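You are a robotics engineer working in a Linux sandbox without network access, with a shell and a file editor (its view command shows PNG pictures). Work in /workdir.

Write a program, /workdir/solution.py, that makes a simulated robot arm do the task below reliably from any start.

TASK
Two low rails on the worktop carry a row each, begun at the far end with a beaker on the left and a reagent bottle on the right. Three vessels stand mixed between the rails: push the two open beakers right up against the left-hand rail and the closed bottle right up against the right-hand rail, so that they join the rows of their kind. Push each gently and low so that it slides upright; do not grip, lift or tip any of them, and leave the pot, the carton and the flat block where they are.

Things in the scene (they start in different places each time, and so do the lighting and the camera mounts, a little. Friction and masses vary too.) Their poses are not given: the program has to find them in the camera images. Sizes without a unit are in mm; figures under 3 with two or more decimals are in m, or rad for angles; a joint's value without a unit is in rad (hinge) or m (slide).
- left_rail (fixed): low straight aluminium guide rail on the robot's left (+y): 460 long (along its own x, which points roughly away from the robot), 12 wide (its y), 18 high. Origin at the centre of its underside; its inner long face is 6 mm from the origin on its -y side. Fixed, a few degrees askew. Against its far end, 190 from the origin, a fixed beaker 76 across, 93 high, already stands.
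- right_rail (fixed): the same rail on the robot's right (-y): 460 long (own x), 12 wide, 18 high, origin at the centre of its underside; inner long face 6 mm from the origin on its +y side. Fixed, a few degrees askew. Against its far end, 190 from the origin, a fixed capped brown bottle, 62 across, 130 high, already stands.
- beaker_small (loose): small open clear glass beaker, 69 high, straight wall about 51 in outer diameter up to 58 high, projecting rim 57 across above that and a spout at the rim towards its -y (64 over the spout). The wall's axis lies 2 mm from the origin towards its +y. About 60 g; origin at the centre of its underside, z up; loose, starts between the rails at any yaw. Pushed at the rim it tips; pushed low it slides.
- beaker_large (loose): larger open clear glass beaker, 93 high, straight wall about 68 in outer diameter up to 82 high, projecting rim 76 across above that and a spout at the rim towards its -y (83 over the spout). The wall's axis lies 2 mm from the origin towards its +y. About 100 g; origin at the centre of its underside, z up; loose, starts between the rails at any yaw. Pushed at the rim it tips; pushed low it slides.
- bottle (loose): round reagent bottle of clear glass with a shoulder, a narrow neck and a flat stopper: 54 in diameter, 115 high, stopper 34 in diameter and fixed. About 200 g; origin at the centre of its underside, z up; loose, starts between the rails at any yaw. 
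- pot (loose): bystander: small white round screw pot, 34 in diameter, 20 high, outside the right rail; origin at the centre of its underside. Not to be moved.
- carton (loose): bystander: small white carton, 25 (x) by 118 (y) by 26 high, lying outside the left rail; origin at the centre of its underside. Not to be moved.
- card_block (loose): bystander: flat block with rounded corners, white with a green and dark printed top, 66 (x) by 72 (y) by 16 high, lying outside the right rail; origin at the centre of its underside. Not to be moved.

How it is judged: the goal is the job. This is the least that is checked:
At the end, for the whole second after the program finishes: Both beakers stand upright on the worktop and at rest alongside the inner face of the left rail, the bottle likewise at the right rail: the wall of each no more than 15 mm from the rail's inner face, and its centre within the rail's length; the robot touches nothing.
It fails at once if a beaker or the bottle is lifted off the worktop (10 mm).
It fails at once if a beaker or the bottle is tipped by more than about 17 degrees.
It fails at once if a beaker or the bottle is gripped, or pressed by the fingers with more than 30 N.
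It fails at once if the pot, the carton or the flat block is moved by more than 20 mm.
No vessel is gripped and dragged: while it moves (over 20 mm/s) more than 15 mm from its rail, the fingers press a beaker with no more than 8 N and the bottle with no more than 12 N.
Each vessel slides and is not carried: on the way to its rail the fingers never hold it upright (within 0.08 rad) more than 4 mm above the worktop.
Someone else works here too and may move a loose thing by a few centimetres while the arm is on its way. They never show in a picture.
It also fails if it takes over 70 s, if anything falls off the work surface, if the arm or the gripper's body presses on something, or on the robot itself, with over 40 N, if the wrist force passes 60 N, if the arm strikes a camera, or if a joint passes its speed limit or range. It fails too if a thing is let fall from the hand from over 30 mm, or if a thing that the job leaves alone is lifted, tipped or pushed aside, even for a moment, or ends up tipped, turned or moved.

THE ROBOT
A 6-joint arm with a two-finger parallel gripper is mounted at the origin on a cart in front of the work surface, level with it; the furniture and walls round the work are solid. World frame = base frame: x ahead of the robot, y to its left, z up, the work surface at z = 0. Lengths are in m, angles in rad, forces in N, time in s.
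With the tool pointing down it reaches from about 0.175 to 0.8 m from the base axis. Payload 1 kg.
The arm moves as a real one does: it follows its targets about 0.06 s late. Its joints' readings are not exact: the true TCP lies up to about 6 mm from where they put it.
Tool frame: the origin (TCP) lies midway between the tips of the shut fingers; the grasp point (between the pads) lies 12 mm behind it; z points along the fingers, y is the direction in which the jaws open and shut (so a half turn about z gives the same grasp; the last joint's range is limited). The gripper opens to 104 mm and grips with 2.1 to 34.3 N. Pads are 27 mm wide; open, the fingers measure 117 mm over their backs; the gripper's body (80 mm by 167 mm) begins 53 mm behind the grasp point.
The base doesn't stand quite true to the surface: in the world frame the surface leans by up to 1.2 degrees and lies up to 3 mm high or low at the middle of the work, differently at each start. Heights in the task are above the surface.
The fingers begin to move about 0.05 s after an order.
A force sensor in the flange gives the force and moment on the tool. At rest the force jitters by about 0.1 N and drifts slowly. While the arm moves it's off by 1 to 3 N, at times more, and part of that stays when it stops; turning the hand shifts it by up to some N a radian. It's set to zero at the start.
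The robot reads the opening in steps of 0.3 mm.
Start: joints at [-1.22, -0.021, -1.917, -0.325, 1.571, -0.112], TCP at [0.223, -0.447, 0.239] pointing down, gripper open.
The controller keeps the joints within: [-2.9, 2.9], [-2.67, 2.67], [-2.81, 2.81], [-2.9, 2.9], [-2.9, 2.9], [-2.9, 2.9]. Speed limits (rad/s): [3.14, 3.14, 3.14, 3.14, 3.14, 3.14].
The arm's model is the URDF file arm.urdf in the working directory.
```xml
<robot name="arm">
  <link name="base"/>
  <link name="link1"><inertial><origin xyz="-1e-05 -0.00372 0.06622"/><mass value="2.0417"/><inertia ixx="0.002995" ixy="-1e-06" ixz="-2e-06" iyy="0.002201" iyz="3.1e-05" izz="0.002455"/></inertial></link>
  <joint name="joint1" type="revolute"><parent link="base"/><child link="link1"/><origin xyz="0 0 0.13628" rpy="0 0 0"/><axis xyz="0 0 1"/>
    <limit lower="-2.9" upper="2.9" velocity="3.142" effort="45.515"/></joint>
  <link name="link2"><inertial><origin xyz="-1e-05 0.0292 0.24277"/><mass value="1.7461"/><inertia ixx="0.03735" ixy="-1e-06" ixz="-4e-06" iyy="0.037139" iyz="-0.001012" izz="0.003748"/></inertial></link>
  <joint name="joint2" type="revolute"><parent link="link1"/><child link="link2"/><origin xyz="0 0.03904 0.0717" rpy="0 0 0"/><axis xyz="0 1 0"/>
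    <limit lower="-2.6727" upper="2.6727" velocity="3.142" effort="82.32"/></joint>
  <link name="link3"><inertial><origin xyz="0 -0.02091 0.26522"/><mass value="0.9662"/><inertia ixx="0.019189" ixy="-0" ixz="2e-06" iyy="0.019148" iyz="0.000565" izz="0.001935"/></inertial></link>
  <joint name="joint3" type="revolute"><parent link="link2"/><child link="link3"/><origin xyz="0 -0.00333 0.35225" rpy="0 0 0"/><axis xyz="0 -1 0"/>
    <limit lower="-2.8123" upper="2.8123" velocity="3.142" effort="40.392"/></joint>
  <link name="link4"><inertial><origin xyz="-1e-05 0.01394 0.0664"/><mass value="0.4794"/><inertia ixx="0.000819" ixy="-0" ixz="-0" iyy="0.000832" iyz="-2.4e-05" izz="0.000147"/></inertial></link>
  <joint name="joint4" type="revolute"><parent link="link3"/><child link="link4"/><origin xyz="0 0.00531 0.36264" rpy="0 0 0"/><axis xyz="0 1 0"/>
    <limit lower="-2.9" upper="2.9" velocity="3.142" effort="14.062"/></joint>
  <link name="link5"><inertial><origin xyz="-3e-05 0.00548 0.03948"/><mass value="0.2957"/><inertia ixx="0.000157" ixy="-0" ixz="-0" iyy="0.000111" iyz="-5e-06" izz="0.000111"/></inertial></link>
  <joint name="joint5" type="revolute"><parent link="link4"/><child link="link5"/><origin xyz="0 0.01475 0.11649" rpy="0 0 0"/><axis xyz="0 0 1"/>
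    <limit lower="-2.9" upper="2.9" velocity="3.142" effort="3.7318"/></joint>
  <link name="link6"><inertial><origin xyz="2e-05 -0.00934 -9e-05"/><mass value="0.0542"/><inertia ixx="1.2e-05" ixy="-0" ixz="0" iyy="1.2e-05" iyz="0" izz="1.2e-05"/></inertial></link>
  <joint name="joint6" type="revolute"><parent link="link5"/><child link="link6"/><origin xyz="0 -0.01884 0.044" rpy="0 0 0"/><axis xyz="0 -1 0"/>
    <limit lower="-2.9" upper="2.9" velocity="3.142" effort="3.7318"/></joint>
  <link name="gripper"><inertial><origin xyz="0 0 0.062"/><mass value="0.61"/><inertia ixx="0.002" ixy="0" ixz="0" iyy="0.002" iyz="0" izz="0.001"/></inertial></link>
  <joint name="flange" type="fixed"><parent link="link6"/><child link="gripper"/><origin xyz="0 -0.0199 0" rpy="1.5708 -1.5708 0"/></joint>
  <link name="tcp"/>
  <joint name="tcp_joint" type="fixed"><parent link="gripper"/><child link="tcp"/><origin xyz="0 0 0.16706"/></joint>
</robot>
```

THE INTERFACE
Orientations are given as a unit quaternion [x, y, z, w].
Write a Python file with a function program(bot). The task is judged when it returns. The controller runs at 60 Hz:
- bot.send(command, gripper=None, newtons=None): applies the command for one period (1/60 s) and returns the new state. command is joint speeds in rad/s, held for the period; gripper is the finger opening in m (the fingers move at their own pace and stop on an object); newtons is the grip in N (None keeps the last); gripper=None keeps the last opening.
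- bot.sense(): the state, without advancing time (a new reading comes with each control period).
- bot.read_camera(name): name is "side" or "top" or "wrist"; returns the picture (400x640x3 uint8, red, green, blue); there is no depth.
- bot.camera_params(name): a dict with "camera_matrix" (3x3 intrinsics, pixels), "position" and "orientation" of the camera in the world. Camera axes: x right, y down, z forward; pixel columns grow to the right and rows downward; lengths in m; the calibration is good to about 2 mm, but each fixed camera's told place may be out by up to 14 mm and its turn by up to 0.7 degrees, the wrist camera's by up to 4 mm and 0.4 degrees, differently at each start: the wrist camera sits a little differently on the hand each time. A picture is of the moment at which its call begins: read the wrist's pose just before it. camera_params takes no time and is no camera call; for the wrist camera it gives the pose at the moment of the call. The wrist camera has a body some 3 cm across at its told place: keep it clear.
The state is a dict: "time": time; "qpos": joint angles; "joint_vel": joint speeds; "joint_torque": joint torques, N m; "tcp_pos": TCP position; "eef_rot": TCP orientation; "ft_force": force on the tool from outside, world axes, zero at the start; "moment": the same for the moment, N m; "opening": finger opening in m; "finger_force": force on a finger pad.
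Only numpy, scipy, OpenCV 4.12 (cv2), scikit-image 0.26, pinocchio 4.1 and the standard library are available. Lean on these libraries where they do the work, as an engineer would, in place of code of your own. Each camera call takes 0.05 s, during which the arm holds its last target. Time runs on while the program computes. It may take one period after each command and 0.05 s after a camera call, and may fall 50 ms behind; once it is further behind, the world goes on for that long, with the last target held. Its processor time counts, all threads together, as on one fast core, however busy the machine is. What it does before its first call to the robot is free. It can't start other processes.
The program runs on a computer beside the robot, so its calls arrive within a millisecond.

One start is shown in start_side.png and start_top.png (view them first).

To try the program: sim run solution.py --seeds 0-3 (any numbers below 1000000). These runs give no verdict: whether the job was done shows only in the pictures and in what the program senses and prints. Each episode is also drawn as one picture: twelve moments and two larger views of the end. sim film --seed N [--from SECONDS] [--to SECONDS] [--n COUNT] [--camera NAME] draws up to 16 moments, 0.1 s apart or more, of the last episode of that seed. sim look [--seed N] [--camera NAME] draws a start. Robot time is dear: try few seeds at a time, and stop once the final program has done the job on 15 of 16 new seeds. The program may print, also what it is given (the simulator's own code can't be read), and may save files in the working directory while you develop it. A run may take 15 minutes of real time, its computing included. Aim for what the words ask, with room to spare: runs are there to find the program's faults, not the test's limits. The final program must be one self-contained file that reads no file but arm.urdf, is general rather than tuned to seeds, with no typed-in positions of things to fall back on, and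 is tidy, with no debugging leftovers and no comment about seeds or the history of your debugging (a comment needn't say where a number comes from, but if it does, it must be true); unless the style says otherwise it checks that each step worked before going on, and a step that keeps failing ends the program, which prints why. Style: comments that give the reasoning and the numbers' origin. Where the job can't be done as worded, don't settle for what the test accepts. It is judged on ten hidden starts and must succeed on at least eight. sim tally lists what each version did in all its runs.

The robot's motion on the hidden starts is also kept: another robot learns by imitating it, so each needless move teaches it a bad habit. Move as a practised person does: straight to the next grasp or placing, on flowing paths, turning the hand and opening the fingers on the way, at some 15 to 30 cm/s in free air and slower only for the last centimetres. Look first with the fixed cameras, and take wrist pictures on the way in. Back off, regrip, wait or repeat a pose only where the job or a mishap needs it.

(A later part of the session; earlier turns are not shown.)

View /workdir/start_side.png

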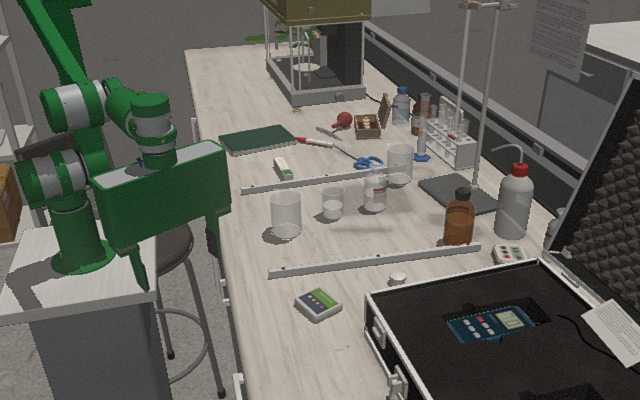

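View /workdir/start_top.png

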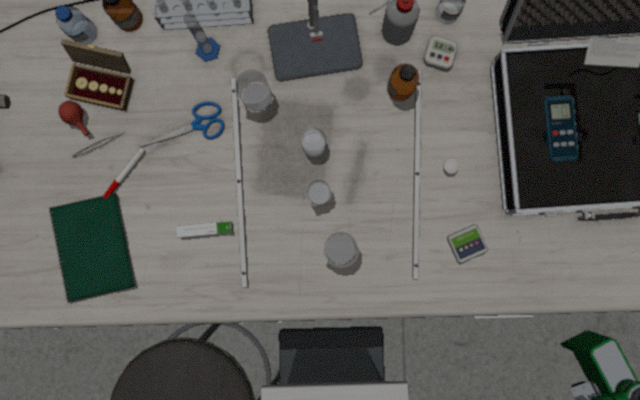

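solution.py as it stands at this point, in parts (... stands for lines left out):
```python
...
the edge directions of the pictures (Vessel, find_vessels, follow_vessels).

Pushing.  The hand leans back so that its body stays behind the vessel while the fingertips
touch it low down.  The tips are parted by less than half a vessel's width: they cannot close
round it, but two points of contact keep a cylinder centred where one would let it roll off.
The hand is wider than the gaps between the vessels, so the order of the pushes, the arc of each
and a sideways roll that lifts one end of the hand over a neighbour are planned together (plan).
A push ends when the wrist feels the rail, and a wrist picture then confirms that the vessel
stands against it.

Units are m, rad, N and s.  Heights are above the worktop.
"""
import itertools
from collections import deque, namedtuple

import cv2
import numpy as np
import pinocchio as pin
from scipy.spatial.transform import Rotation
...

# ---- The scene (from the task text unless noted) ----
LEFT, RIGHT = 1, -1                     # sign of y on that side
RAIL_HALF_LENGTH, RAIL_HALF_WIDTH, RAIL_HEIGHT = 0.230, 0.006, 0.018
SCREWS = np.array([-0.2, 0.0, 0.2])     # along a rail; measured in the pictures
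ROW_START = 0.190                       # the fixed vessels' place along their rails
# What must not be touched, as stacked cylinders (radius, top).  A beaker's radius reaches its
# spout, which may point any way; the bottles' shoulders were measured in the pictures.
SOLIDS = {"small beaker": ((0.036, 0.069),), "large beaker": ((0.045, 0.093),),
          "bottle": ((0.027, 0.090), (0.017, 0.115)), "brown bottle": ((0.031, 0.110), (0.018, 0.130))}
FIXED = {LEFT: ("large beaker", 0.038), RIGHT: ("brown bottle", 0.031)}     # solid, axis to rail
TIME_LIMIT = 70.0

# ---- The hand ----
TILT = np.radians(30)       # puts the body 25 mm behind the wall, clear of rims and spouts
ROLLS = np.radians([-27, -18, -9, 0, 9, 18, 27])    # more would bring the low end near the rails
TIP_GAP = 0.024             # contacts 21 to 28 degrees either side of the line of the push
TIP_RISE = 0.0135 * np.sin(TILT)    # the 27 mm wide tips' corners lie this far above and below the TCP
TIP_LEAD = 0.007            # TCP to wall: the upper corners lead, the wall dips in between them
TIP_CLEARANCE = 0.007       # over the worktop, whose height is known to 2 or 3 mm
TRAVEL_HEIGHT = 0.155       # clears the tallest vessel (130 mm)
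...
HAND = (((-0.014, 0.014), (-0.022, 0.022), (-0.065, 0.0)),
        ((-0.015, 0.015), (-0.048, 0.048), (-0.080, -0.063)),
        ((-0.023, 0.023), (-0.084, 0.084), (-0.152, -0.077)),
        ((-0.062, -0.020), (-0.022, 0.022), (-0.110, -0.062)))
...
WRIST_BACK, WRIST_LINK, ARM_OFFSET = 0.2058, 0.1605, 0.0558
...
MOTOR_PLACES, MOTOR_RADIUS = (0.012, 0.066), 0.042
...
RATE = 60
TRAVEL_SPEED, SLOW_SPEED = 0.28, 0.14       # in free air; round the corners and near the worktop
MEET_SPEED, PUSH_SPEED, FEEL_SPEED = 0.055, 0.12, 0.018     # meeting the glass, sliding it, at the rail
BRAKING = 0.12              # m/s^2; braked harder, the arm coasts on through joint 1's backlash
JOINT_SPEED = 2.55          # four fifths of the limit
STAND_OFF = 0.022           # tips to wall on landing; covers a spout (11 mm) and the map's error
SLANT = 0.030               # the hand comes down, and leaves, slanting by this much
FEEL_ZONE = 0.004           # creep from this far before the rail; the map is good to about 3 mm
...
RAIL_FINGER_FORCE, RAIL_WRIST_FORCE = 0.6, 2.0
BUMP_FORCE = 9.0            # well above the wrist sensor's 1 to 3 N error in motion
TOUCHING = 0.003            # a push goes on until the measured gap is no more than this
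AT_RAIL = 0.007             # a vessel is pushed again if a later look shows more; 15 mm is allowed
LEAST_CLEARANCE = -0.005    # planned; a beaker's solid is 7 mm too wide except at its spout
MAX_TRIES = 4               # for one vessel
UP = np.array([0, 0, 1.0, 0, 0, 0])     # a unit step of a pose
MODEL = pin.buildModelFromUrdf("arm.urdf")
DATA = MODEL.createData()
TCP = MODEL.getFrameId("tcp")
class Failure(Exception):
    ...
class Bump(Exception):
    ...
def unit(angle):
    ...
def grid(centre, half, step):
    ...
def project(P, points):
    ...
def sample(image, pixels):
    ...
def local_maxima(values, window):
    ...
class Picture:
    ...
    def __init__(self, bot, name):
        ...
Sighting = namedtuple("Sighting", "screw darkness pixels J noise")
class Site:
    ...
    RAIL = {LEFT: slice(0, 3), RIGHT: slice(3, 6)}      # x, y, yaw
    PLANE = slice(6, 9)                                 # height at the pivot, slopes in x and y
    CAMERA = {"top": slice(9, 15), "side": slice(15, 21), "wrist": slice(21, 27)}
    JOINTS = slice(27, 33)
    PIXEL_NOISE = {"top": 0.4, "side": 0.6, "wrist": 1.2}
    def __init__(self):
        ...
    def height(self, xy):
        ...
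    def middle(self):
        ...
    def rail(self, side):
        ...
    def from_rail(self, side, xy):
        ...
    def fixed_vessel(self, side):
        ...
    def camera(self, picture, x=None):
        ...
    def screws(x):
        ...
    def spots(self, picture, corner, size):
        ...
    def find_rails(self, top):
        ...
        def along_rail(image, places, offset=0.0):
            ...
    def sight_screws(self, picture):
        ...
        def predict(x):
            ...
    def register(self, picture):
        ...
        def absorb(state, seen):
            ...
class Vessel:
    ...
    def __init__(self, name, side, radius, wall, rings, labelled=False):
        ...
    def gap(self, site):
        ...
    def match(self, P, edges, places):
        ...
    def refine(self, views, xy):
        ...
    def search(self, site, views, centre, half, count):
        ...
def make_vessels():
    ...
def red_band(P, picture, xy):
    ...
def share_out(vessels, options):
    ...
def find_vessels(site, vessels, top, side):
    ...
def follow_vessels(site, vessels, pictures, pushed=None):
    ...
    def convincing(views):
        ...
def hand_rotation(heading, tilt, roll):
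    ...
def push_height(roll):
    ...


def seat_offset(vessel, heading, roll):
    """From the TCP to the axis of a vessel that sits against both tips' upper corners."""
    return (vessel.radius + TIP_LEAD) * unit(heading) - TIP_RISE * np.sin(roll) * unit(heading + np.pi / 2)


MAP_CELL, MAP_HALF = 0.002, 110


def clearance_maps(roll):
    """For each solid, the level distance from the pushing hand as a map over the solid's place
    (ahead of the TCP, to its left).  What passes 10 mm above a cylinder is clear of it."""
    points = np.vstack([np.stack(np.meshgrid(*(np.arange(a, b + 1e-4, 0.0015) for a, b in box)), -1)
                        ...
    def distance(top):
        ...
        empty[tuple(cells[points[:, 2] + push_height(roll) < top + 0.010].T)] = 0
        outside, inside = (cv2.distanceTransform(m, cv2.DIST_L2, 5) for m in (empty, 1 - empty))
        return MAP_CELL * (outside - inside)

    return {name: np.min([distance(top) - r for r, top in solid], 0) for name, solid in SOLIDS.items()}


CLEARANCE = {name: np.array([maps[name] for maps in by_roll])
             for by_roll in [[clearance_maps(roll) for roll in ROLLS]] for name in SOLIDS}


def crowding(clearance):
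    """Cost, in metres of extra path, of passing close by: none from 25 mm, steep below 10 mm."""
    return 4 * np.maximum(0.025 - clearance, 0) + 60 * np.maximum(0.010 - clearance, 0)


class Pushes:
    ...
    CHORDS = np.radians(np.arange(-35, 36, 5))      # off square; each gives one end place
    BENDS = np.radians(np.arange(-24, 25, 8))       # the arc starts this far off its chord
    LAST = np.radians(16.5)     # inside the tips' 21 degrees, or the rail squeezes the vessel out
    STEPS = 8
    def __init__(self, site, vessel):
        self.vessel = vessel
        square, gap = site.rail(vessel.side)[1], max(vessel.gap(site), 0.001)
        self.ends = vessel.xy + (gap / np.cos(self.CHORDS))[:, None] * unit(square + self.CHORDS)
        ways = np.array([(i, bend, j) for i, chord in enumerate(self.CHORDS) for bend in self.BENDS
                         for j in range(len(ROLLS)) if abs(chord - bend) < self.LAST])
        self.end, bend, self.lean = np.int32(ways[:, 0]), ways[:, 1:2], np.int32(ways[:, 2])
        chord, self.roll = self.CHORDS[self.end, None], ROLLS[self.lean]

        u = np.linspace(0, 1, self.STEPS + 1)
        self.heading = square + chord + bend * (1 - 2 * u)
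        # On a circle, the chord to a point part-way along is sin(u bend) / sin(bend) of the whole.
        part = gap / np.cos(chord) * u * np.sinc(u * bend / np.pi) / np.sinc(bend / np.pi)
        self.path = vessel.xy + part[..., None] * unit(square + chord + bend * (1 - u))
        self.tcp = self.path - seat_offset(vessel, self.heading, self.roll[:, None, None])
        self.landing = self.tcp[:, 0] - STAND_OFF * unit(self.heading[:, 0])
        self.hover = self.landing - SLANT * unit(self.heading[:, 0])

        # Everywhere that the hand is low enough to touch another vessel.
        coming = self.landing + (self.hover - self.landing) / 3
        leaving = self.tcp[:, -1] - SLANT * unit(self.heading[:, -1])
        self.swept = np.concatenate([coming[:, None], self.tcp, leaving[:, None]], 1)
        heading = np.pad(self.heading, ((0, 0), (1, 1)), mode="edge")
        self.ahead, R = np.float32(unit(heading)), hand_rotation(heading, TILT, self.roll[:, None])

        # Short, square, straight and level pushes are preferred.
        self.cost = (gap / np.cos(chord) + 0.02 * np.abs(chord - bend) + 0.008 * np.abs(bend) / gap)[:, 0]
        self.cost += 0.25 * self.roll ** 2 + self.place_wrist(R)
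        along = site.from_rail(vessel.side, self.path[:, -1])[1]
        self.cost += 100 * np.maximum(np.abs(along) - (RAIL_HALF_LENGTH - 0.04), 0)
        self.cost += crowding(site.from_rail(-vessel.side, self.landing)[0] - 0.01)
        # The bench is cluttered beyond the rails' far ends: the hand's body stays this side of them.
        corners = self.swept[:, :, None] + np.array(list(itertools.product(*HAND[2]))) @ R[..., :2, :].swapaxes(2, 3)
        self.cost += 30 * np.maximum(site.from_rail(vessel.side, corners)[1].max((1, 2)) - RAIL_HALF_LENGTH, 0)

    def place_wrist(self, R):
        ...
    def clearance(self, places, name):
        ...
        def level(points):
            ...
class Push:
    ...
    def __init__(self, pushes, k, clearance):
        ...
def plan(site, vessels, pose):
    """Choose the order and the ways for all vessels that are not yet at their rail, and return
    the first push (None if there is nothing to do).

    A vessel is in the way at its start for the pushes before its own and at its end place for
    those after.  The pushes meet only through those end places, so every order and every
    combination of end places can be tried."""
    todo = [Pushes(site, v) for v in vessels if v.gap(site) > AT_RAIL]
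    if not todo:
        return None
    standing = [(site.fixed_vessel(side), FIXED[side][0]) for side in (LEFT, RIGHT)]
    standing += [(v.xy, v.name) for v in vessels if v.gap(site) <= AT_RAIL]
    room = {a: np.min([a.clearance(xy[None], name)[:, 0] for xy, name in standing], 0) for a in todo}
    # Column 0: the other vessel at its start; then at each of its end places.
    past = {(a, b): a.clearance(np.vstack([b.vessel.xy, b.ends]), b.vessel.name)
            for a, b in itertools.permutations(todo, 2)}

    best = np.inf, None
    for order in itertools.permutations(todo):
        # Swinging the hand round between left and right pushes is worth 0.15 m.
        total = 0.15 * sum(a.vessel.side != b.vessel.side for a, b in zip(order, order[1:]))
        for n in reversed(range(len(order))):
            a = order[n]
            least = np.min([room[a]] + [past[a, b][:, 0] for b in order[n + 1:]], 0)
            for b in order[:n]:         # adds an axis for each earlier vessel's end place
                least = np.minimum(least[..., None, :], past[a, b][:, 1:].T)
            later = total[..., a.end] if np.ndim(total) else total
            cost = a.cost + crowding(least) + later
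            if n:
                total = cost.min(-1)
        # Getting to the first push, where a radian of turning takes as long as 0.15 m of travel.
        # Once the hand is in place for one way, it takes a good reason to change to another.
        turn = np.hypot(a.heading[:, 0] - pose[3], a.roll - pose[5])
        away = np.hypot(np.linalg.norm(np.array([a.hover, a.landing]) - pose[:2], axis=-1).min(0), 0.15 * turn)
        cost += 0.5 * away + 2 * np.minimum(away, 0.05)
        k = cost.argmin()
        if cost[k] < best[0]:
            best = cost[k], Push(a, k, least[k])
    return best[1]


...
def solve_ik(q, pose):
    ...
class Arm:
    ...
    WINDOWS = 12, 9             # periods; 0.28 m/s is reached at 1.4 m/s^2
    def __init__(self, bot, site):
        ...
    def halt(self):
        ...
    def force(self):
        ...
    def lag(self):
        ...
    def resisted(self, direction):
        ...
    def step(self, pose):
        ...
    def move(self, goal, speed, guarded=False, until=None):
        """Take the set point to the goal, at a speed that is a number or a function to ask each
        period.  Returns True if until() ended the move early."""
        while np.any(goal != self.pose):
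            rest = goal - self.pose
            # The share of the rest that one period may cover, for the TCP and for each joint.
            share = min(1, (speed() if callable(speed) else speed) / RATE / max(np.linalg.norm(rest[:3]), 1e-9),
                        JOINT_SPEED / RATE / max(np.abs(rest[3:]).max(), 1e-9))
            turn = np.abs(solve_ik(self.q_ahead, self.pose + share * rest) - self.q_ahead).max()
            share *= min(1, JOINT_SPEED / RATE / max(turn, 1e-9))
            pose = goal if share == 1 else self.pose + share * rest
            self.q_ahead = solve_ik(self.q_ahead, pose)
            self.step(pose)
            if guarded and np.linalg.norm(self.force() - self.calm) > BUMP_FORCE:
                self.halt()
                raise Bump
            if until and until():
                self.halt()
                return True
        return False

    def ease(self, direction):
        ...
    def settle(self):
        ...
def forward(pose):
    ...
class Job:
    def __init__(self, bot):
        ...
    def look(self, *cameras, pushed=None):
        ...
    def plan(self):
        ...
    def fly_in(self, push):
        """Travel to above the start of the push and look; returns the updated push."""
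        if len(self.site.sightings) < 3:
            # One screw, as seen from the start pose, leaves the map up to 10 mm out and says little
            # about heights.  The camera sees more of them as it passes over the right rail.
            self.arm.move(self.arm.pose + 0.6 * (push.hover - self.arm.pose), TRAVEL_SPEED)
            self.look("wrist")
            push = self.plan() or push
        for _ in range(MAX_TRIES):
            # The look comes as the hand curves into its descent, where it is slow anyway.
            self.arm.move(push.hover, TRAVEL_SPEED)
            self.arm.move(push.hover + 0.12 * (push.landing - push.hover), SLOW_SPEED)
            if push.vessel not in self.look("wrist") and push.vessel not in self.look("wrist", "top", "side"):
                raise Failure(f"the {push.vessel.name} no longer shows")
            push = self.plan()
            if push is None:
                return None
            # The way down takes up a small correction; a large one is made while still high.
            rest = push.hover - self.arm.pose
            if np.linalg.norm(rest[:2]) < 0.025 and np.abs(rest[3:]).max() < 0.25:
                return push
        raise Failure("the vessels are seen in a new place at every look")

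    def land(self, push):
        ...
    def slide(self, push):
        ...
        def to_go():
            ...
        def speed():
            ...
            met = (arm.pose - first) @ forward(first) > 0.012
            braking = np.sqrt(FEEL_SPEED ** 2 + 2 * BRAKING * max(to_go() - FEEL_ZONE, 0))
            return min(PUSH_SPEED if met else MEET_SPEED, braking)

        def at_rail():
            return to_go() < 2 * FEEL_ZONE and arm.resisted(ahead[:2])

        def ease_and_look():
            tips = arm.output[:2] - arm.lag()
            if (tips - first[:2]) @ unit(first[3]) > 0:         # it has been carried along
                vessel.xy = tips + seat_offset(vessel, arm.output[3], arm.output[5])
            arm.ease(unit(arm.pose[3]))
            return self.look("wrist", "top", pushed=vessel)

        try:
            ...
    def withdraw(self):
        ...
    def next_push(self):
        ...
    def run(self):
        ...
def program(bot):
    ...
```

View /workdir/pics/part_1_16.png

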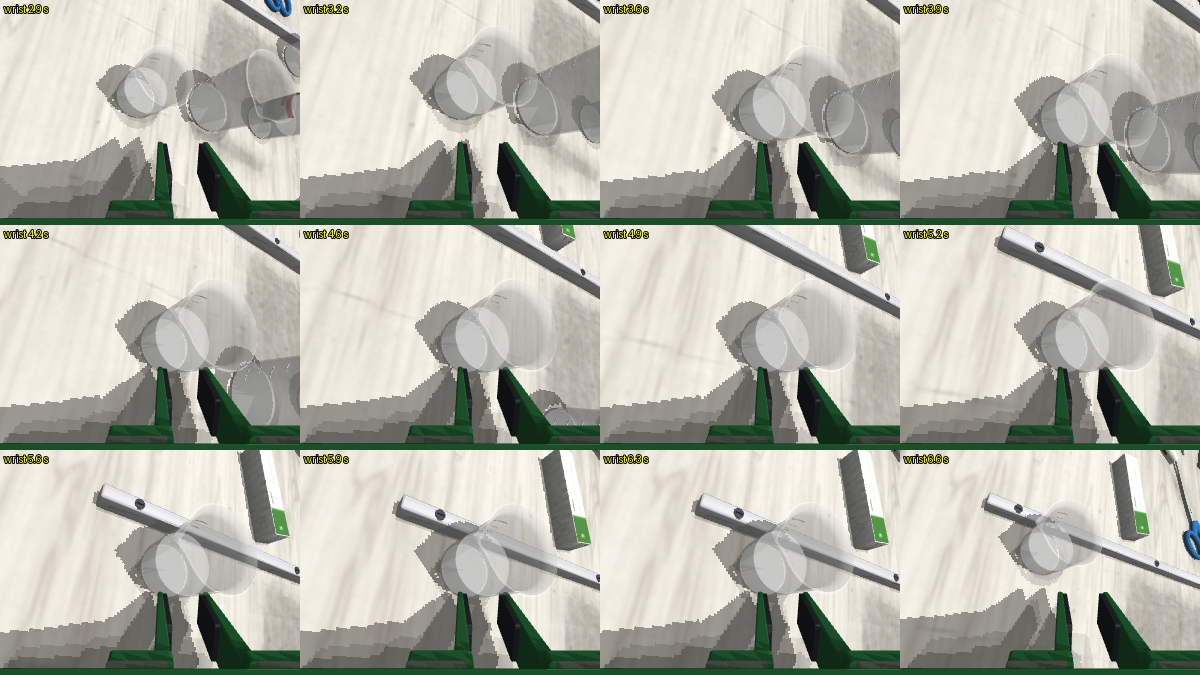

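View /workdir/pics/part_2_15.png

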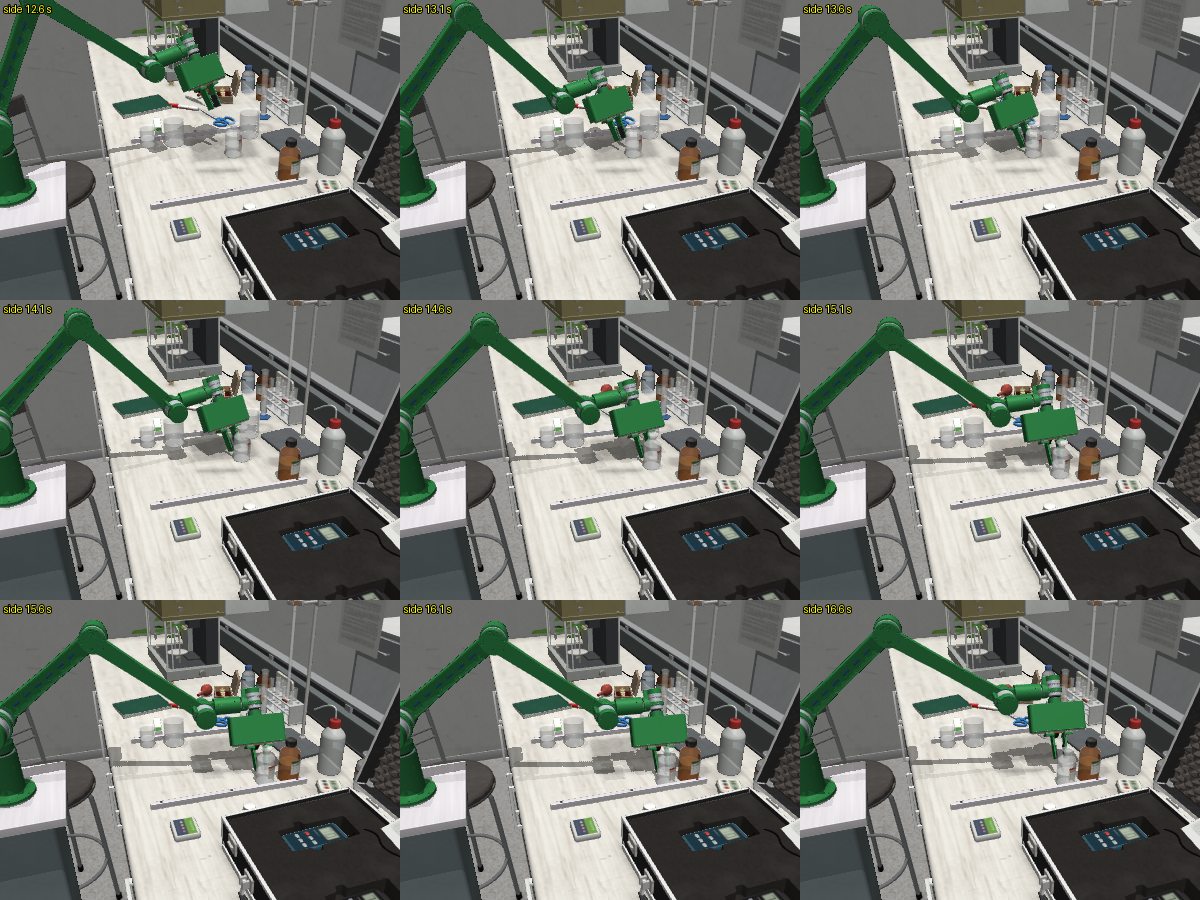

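```bash
cd /workdir; python - <<'E'
s=open('solution.py').read()
def rep(a,b):
    global s
    assert a in s,a
    s=s.replace(a,b)
rep("A push ends when the wrist feels the rail, and a wrist picture then confirms that the vessel\nstands against it.","A push ends when the rail is felt, and a wrist picture then confirms that the vessel stands\nagainst it.")
rep("shoulders were measured in the pictures","shoulders are estimated from the pictures")
rep("        if len(self.site.sightings) < 3:\n","        if not any(vessel.tries for vessel in self.vessels):\n")
rep("# it has been carried along","# the tips have reached it")
rep('''        corners = self.swept[:, :, None] + np.array(list(itertools.product(*HAND[2]))) @ R[..., :2, :].swapaxes(2, 3)
        self.cost += 30 * np.maximum(site.from_rail(vessel.side, corners)[1].max((1, 2)) - RAIL_HALF_LENGTH, 0)
''','''        body = np.array(list(itertools.product(*HAND[2]))) @ R[..., :2, :].swapaxes(2, 3)
        along = site.from_rail(vessel.side, self.swept[:, :, None] + body)[1].max((1, 2))
        self.cost += 30 * np.maximum(along - RAIL_HALF_LENGTH, 0)
''')
rep('''        away = np.hypot(np.linalg.norm(np.array([a.hover, a.landing]) - pose[:2], axis=-1).min(0), 0.15 * turn)
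''','''        distance = np.linalg.norm(np.array([a.hover, a.landing]) - pose[:2], axis=-1).min(0)
        away = np.hypot(distance, 0.15 * turn)
''')
rep('''            rest = goal - self.pose
''','''            rest, stride = goal - self.pose, (speed() if callable(speed) else speed) / RATE
''')
rep("(speed() if callable(speed) else speed) / RATE / max(np.linalg","stride / max(np.linalg")
rep('''CLEARANCE = {name: np.array([maps[name] for maps in by_roll])
             for by_roll in [[clearance_maps(roll) for roll in ROLLS]] for name in SOLIDS}
''','''MAPS_BY_ROLL = [clearance_maps(roll) for roll in ROLLS]
CLEARANCE = {name: np.array([maps[name] for maps in MAPS_BY_ROLL]) for name in SOLIDS}
''')
rep("MAP_CELL, MAP_HALF = 0.002, 110","MAP_CELL, MAP_HALF = 0.002, 110     # the clearance maps reach 0.22 m each way, well past the hand")
rep('''        def ease_and_look():
''','''        def ease_and_look():
            # The vessel is looked for where the tips have brought it.
''')
open('solution.py','w').write(s)
E
sed -n 318,560p solution.py
cat solution.py hooks.py > fault.py; cat >> fault.py <<'E'
_land=Job.land;N=[0]
def land(self,p):
    N[0]+=1
    if N[0]==1:
        d=0.03*unit(p.landing[3]+np.pi/2)*p.vessel.side
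        p.vessel.xy=p.vessel.xy+d;p.landing[:2]+=d;p.hover[:2]+=d;print('inject offset')
    if N[0]==3: self.arm.lift=-0.014;print('inject low table')
    return _land(self,p)
Job.land=land
E
sim run fault.py --seeds 37
```

```text
        angles = np.linspace(0, 2 * np.pi, 28, endpoint=False)
        self.points = np.float32(np.vstack([np.c_[r * unit(angles), np.full(28, h)] for r, h in rings]))
        self.tangents = np.float32(np.tile(np.c_[unit(angles + np.pi / 2), np.zeros(28)], (len(rings), 1)))
        self.wall = np.float32(np.linspace(0.005, wall, 14))

    def gap(self, site):
        return site.from_rail(self.side, self.xy)[0] - self.radius

    def match(self, P, edges, places):
        """How well the edges run along the outline (rings and both flanks) at each place:
        0.3 to 0.7 on the vessel, mostly under 0.2 elsewhere, 0 out of sight."""
        eye = -np.linalg.solve(P[:, :3], P[:, 3])
        to_eye = eye[:2] - places
        distance = np.linalg.norm(to_eye, axis=1, keepdims=True)
        spread = np.arccos(self.radius / np.maximum(distance, self.radius))
        bearing = np.arctan2(to_eye[:, 1:], to_eye[:, :1])
        flanks = places[:, None] + self.radius * unit(bearing + spread * [1, -1])
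        P = np.float32(P)
        rings = (np.float32(places) @ P[:, :2].T + P[:, 3])[:, None] + self.points @ P[:, :3].T
        walls = (np.float32(flanks) @ P[:, :2].T + P[:, 3])[:, :, None] + self.wall[:, None] * P[:, 2]
        h = np.concatenate([rings, walls.reshape(len(places), -1, 3)], 1)
        t = np.vstack([self.tangents @ P[:, :3].T, np.tile(P[:, 2], (2 * len(self.wall), 1))])
        pixels = h[..., :2] / np.maximum(h[..., 2:], 1e-3)
        dx, dy = t[:, 0] - pixels[..., 0] * t[:, 2], t[:, 1] - pixels[..., 1] * t[:, 2]
        e = sample(edges, pixels)
        agree = (e[..., 0] * (dy * dy - dx * dx) - 2 * e[..., 1] * dx * dy) / (dx * dx + dy * dy + 1e-9)
        # Seen from straight above, the flanks shrink to nothing.
        weight = np.clip(distance / self.radius - 1, 0, 1) * np.minimum(3 * distance / eye[2], 1)
        n, weight = len(self.points), weight[:, 0]
        return (agree[:, :n].sum(1) + weight * agree[:, n:].sum(1)) / (n + weight * 2 * len(self.wall))

    def refine(self, views, xy):
        """Best (score, place) within 4 mm, to 1 mm."""
        places = grid(xy, 0.004, 0.001).reshape(-1, 2)
        score = sum(self.match(P, picture.sharp, places) for P, picture in views)
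        return float(score.max()), places[score.argmax()]

    def search(self, site, views, centre, half, count):
        """The best few (score, place) between the rails and clear of the fixed vessels."""
        cells = grid(centre, half, 0.004)
        allowed = np.ones(cells.shape[:2], bool)
        for side in (LEFT, RIGHT):
            allowed &= site.from_rail(side, cells)[0] > self.radius - 0.006
            allowed &= np.linalg.norm(cells - site.fixed_vessel(side), axis=-1) > 0.05
        score = np.full(allowed.shape, -1, np.float32)
        score[allowed] = sum(self.match(P, picture.broad, cells[allowed]) for P, picture in views)
        peaks = local_maxima(score, 5) & allowed
        return [self.refine(views, xy) for xy in cells[peaks][np.argsort(-score[peaks])[:count]]]


def make_vessels():
    """Sizes from the task text.  The rings (radius, height) are the circles that show in the
    wrist pictures: base, liquid level, rim or shoulder, stopper."""
    return [Vessel("small beaker", LEFT, 0.0255, 0.058,
                   [(0.024, 0.001), (0.0245, 0.027), (0.028, 0.068)]),
            Vessel("large beaker", LEFT, 0.034, 0.082, [(0.033, 0.002), (0.0375, 0.092)]),
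            Vessel("bottle", RIGHT, 0.027, 0.075,
                   [(0.026, 0.002), (0.026, 0.041), (0.025, 0.079), (0.0165, 0.114)], labelled=True)]


def red_band(P, picture, xy):
    """0 to 1: does the bottle's red label band (60 to 66 mm up) show here?  In the side view it
    stands out by 0.025 or more even from behind; bare glass gives under 0.01."""
    ring = xy + 0.026 * unit(np.linspace(0, 2 * np.pi, 40))
    points = np.array([np.c_[ring, np.full(40, h)] for h in (0.060, 0.063, 0.066)])
    red = np.sort(sample(picture.red, project(P, points)).max(0))
    return np.clip((red[-6:].mean() - np.median(red) - 0.01) / 0.015, 0, 1)


def share_out(vessels, options):
    """Pick one (score, place) for each vessel, the best sum in which no two overlap.  The small
    beaker's outline fits the bottle quite well, so they cannot each choose alone."""
    pairs = list(itertools.combinations(range(len(vessels)), 2))
    for choice in sorted(itertools.product(*options), key=lambda c: -sum(score for score, _ in c)):
        if all(np.linalg.norm(choice[i][1] - choice[j][1]) > vessels[i].radius + vessels[j].radius - 0.006
               for i, j in pairs):
            return choice
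    raise Failure("the three vessels cannot be told apart")


def find_vessels(site, vessels, top, side):
    """Search all the space between the rails."""
    views = [(site.camera(picture), picture) for picture in (top, side)]
    half = RAIL_HALF_LENGTH, (site.x[1] - site.x[4]) / 2
    options = [[(score + (0.2 * red_band(*views[1], xy) if vessel.labelled else 0), xy)
                for score, xy in vessel.search(site, views, site.middle(), half, 6)]
               for vessel in vessels]
    for vessel, (score, xy) in zip(vessels, share_out(vessels, options)):
        if score < 0.45:                    # the two views together give 0.8 or more
            raise Failure(f"the {vessel.name} cannot be found")
        vessel.xy = xy


def follow_vessels(site, vessels, pictures, pushed=None):
    """Update the map and the vessels' places from a wrist picture, which comes first, and any
    others.  Returns the vessels that show."""
    before = site.middle()
    site.register(pictures[0])
    views = [(site.camera(picture), picture) for picture in pictures]

    def convincing(views):
        return 0.12 + 0.10 * len(views)         # chance matches add up over the views

    options = []
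    for vessel in vessels:
        vessel.xy = vessel.xy + site.middle() - before      # the map has moved as a whole
        score, xy = vessel.refine(views, vessel.xy)
        stay = (score, xy) if score > convincing(views) else (convincing(views), vessel.xy)
        # Someone may have moved it a few centimetres; that takes a clearly better match.
        moved = [] if score > 0.45 * len(views) else vessel.search(site, views, vessel.xy, 0.056, 2)
        options.append([stay] + [(s - 0.08, p) for s, p in moved])

    seen = []
    for vessel, (score, xy) in zip(vessels, share_out(vessels, options)):
        if score > convincing(views):
            seen.append(vessel)
            # Shadows pull the fixed cameras' matches by up to 5 mm, so they only count for real
            # moves.  Nor can a passing glimpse improve on a place that was measured at the rail.
            really_moved = np.linalg.norm(xy - vessel.xy) > 0.010
            if really_moved or vessel is pushed or vessel.gap(site) > AT_RAIL:
                close_score, close_xy = vessel.refine(views[:1], xy)
                if close_score > convincing(views[:1]):
                    vessel.xy = close_xy
                elif really_moved:
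                    vessel.xy = xy
    return seen


# ======================================= Planning =======================================

def hand_rotation(heading, tilt, roll):
    """The fingers point down, then ahead by the tilt, with the wrist camera on top; the roll is
    about the level line of the push."""
    angles = np.stack(np.broadcast_arrays(heading, roll, -tilt), -1)
    matrices = Rotation.from_euler("ZXY", angles.reshape(-1, 3)).as_matrix() * [1, -1, -1]
    return matrices.reshape(angles.shape + (3,))


def push_height(roll):
    """Height of the TCP that leaves the lower fingertip (16 mm to the side) its clearance."""
    return TIP_CLEARANCE + TIP_RISE * np.cos(roll) + 0.016 * np.abs(np.sin(roll))


def seat_offset(vessel, heading, roll):
    """From the TCP to the axis of a vessel that sits against both tips' upper corners."""
    return (vessel.radius + TIP_LEAD) * unit(heading) - TIP_RISE * np.sin(roll) * unit(heading + np.pi / 2)


MAP_CELL, MAP_HALF = 0.002, 110     # the clearance maps reach 0.22 m each way, well past the hand


def clearance_maps(roll):
    """For each solid, the level distance from the pushing hand as a map over the solid's place
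    (ahead of the TCP, to its left).  What passes 10 mm above a cylinder is clear of it."""
    points = np.vstack([np.stack(np.meshgrid(*(np.arange(a, b + 1e-4, 0.0015) for a, b in box)), -1)
                        .reshape(-1, 3) for box in HAND]) @ hand_rotation(0.0, TILT, roll).T
    cells = np.int32(np.round(points[:, :2] / MAP_CELL)) + MAP_HALF

    def distance(top):
        empty = np.ones((2 * MAP_HALF + 1,) * 2, np.uint8)
        empty[tuple(cells[points[:, 2] + push_height(roll) < top + 0.010].T)] = 0
        outside, inside = (cv2.distanceTransform(m, cv2.DIST_L2, 5) for m in (empty, 1 - empty))
        return MAP_CELL * (outside - inside)

    return {name: np.min([distance(top) - r for r, top in solid], 0) for name, solid in SOLIDS.items()}


MAPS_BY_ROLL = [clearance_maps(roll) for roll in ROLLS]
CLEARANCE = {name: np.array([maps[name] for maps in MAPS_BY_ROLL]) for name in SOLIDS}


def crowding(clearance):
    """Cost, in metres of extra path, of passing close by: none from 25 mm, steep below 10 mm."""
    return 4 * np.maximum(0.025 - clearance, 0) + 60 * np.maximum(0.010 - clearance, 0)


class Pushes:
    """The ways to push one vessel to its rail.  Each has an end place, an arc to it along which
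    the hand's heading turns evenly, and a roll.  Arrays are indexed [way] or [way, step]."""

    CHORDS = np.radians(np.arange(-35, 36, 5))      # off square; each gives one end place
    BENDS = np.radians(np.arange(-24, 25, 8))       # the arc starts this far off its chord
    LAST = np.radians(16.5)     # inside the tips' 21 degrees, or the rail squeezes the vessel out
    STEPS = 8

    def __init__(self, site, vessel):
        self.vessel = vessel
        square, gap = site.rail(vessel.side)[1], max(vessel.gap(site), 0.001)
        self.ends = vessel.xy + (gap / np.cos(self.CHORDS))[:, None] * unit(square + self.CHORDS)
        ways = np.array([(i, bend, j) for i, chord in enumerate(self.CHORDS) for bend in self.BENDS
                         for j in range(len(ROLLS)) if abs(chord - bend) < self.LAST])
        self.end, bend, self.lean = np.int32(ways[:, 0]), ways[:, 1:2], np.int32(ways[:, 2])
        chord, self.roll = self.CHORDS[self.end, None], ROLLS[self.lean]

        u = np.linspace(0, 1, self.STEPS + 1)
        self.heading = square + chord + bend * (1 - 2 * u)
        # On a circle, the chord to a point part-way along is sin(u bend) / sin(bend) of the whole.
        part = gap / np.cos(chord) * u * np.sinc(u * bend / np.pi) / np.sinc(bend / np.pi)
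        self.path = vessel.xy + part[..., None] * unit(square + chord + bend * (1 - u))
        self.tcp = self.path - seat_offset(vessel, self.heading, self.roll[:, None, None])
        self.landing = self.tcp[:, 0] - STAND_OFF * unit(self.heading[:, 0])
        self.hover = self.landing - SLANT * unit(self.heading[:, 0])

        # Everywhere that the hand is low enough to touch another vessel.
        coming = self.landing + (self.hover - self.landing) / 3
        leaving = self.tcp[:, -1] - SLANT * unit(self.heading[:, -1])
        self.swept = np.concatenate([coming[:, None], self.tcp, leaving[:, None]], 1)
        heading = np.pad(self.heading, ((0, 0), (1, 1)), mode="edge")
        self.ahead, R = np.float32(unit(heading)), hand_rotation(heading, TILT, self.roll[:, None])

        # Short, square, straight and level pushes are preferred.
        self.cost = (gap / np.cos(chord) + 0.02 * np.abs(chord - bend) + 0.008 * np.abs(bend) / gap)[:, 0]
        self.cost += 0.25 * self.roll ** 2 + self.place_wrist(R)
        along = site.from_rail(vessel.side, self.path[:, -1])[1]
        self.cost += 100 * np.maximum(np.abs(along) - (RAIL_HALF_LENGTH - 0.04), 0)
        self.cost += crowding(site.from_rail(-vessel.side, self.landing)[0] - 0.01)
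        # The bench is cluttered beyond the rails' far ends: the hand's body stays this side of them.
        body = np.array(list(itertools.product(*HAND[2]))) @ R[..., :2, :].swapaxes(2, 3)
        along = site.from_rail(vessel.side, self.swept[:, :, None] + body)[1].max((1, 2))
        self.cost += 30 * np.maximum(along - RAIL_HALF_LENGTH, 0)

    def place_wrist(self, R):
        """Work out where joint 4 is, since it hangs low when the fingers point away from the
        robot.  Returns a prohibitive cost for the ways that are near the arm's limits."""
        z = np.broadcast_to(push_height(self.roll)[:, None], R.shape[:2])
        wrist = np.dstack([self.swept, z]) - WRIST_BACK * R[..., 2]
        azimuth = (np.arctan2(wrist[..., 1], wrist[..., 0])
                   - np.arcsin(ARM_OFFSET / np.linalg.norm(wrist[..., :2], axis=-1)))
        # The link to joint 4 lies in the arm's upright plane and square to the fingers.
        left = np.dstack([unit(azimuth + np.pi / 2), 0 * azimuth])
        link = np.cross(R[..., 2], left)
        link /= np.linalg.norm(link, axis=-1, keepdims=True)
        joint4 = wrist - WRIST_LINK * link
        self.motor = np.float32(np.hstack([joint4 - d * left for d in MOTOR_PLACES]))
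        out = np.linalg.norm(joint4[..., :2], axis=-1)
        joint6 = np.arccos(np.clip((link * R[..., 0]).sum(-1), -1, 1))
        # Upper arm and forearm reach 0.715 m; joint 6 ends at 2.9.
        return 10.0 * ((out < 0.17) | (out > 0.68) | (joint6 > 2.75)).any(1)

    def clearance(self, places, name):
        """Least distance [way, place] of hand, wrist and vessel from that solid at each place."""
        def level(points):
            return [np.float32(places[:, k, None]) - np.float32(points[:, None, :, k]) for k in (0, 1)]
seed 37: ran (23.49 s, 0.39 s of it while the program computed)
  peaks (forces smoothed over 0.04 s; joint_speed as a share of its limit): {'wrist_N': 31.62, 'joint_speed': 0.84}
  printed:
     0.49  look w map [-4 -5] s?[0 0] g149 l?[0 0] g137 b?[0 0] g122
     1.48  look w map [-1 -1] s?[0 0] g149 l?[0 0] g137 b?[0 0] g122
     2.27  look w map [0 0] s[4 1] g148 l[-1  1] g136 b[ 2 -1] g121
    inject offset
     2.91  look w map [0 0] s[ 1 -1] g149 l[30  1] g136 b?[0 0] g121
    The large beaker is not where the hand came down; trying again.
     3.86  look w map [0 0] s[-1  1] g148 l[ 0 -1] g137 b[0 0] g121
     4.47  look w map [0 0] s[1 0] g148 l[0 1] g136 b?[0 0] g121
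     4.47 PUSH large beaker [436.  12.]  -3>+13 r -9 c 36
     6.92  look w+t map [1 0] s[0 0] g148 l[-4  0] g1 b[0 0] g121
     6.92  stop at -1.5 mm; dz +3.3 finger 1.5 screws 3
     8.38  look w map [0 0] s[-2  0] g148 l[0 0] g1 b[0 1] g122
    inject low table
     8.99  look w map [0 0] s[-1  0] g148 l?[0 0] g1 b[-1  0] g122
     8.99 PUSH small beaker [565.  12.] -10>-10 r -9 c 23
     9.34  look w+t map [0 0] s[0 0] g148 l[0 0] g1 b[0 0] g122
    The hand met something while going for the small beaker; trying again.
    10.22  look w map [0 0] s[0 0] g148 l?[0 0] g1 b[0 0] g122
    10.84  look w map [0 0] s[0 0] g148 l?[0 0] g1 b[0 0] g122
    10.84 PUSH small beaker [565.  12.] -10>-10 r -9 c 23
    11.24  look w+t map [0 0] s[0 0] g148 l[0 0] g1 b[0 0] g122
    The hand met something while going for the small beaker; trying again.
    12.14  look w map [0 0] s[0 0] g148 l[0 0] g1 b[0 0] g122
    12.76  look w map [0 0] s[0 0] g148 l?[0 0] g1 b[0 0] g122
    12.76 PUSH small beaker [565.  12.] -10>-10 r -9 c 23
    15.54  look w+t map [0 0] s[-3 -2] g-1 l[0 0] g1 b[0 0] g122
    15.54  stop at +2.9 mm; dz -3.7 finger 1.2 screws 4
    17.62  look w map [0 0] s?[0 0] g-1 l?[0 0] g1 b[ 4 -1] g121
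    18.24  look w map [0 0] s?[0 0] g-1 l?[0 0] g1 b[-1  1] g122
    18.24 PUSH bottle [691. -39.] -10>-10 r -9 c 25
    20.99  look w+t map [0 0] s[0 0] g-0 l[0 0] g1 b[0 3] g1
    20.99  stop at +2.7 mm; dz -6.0 finger 1.4 screws 5
    22.14  look w+t+s map [0 0] s[0 0] g-0 l[0 0] g2 b[0 0] g1
    Done. Gaps to the rails: small beaker 0 mm, large beaker 2 mm, bottle 1 mm
    log 494998
seed 37 drawn, picture: /workdir/pics/film_21_37.png
1 run
```

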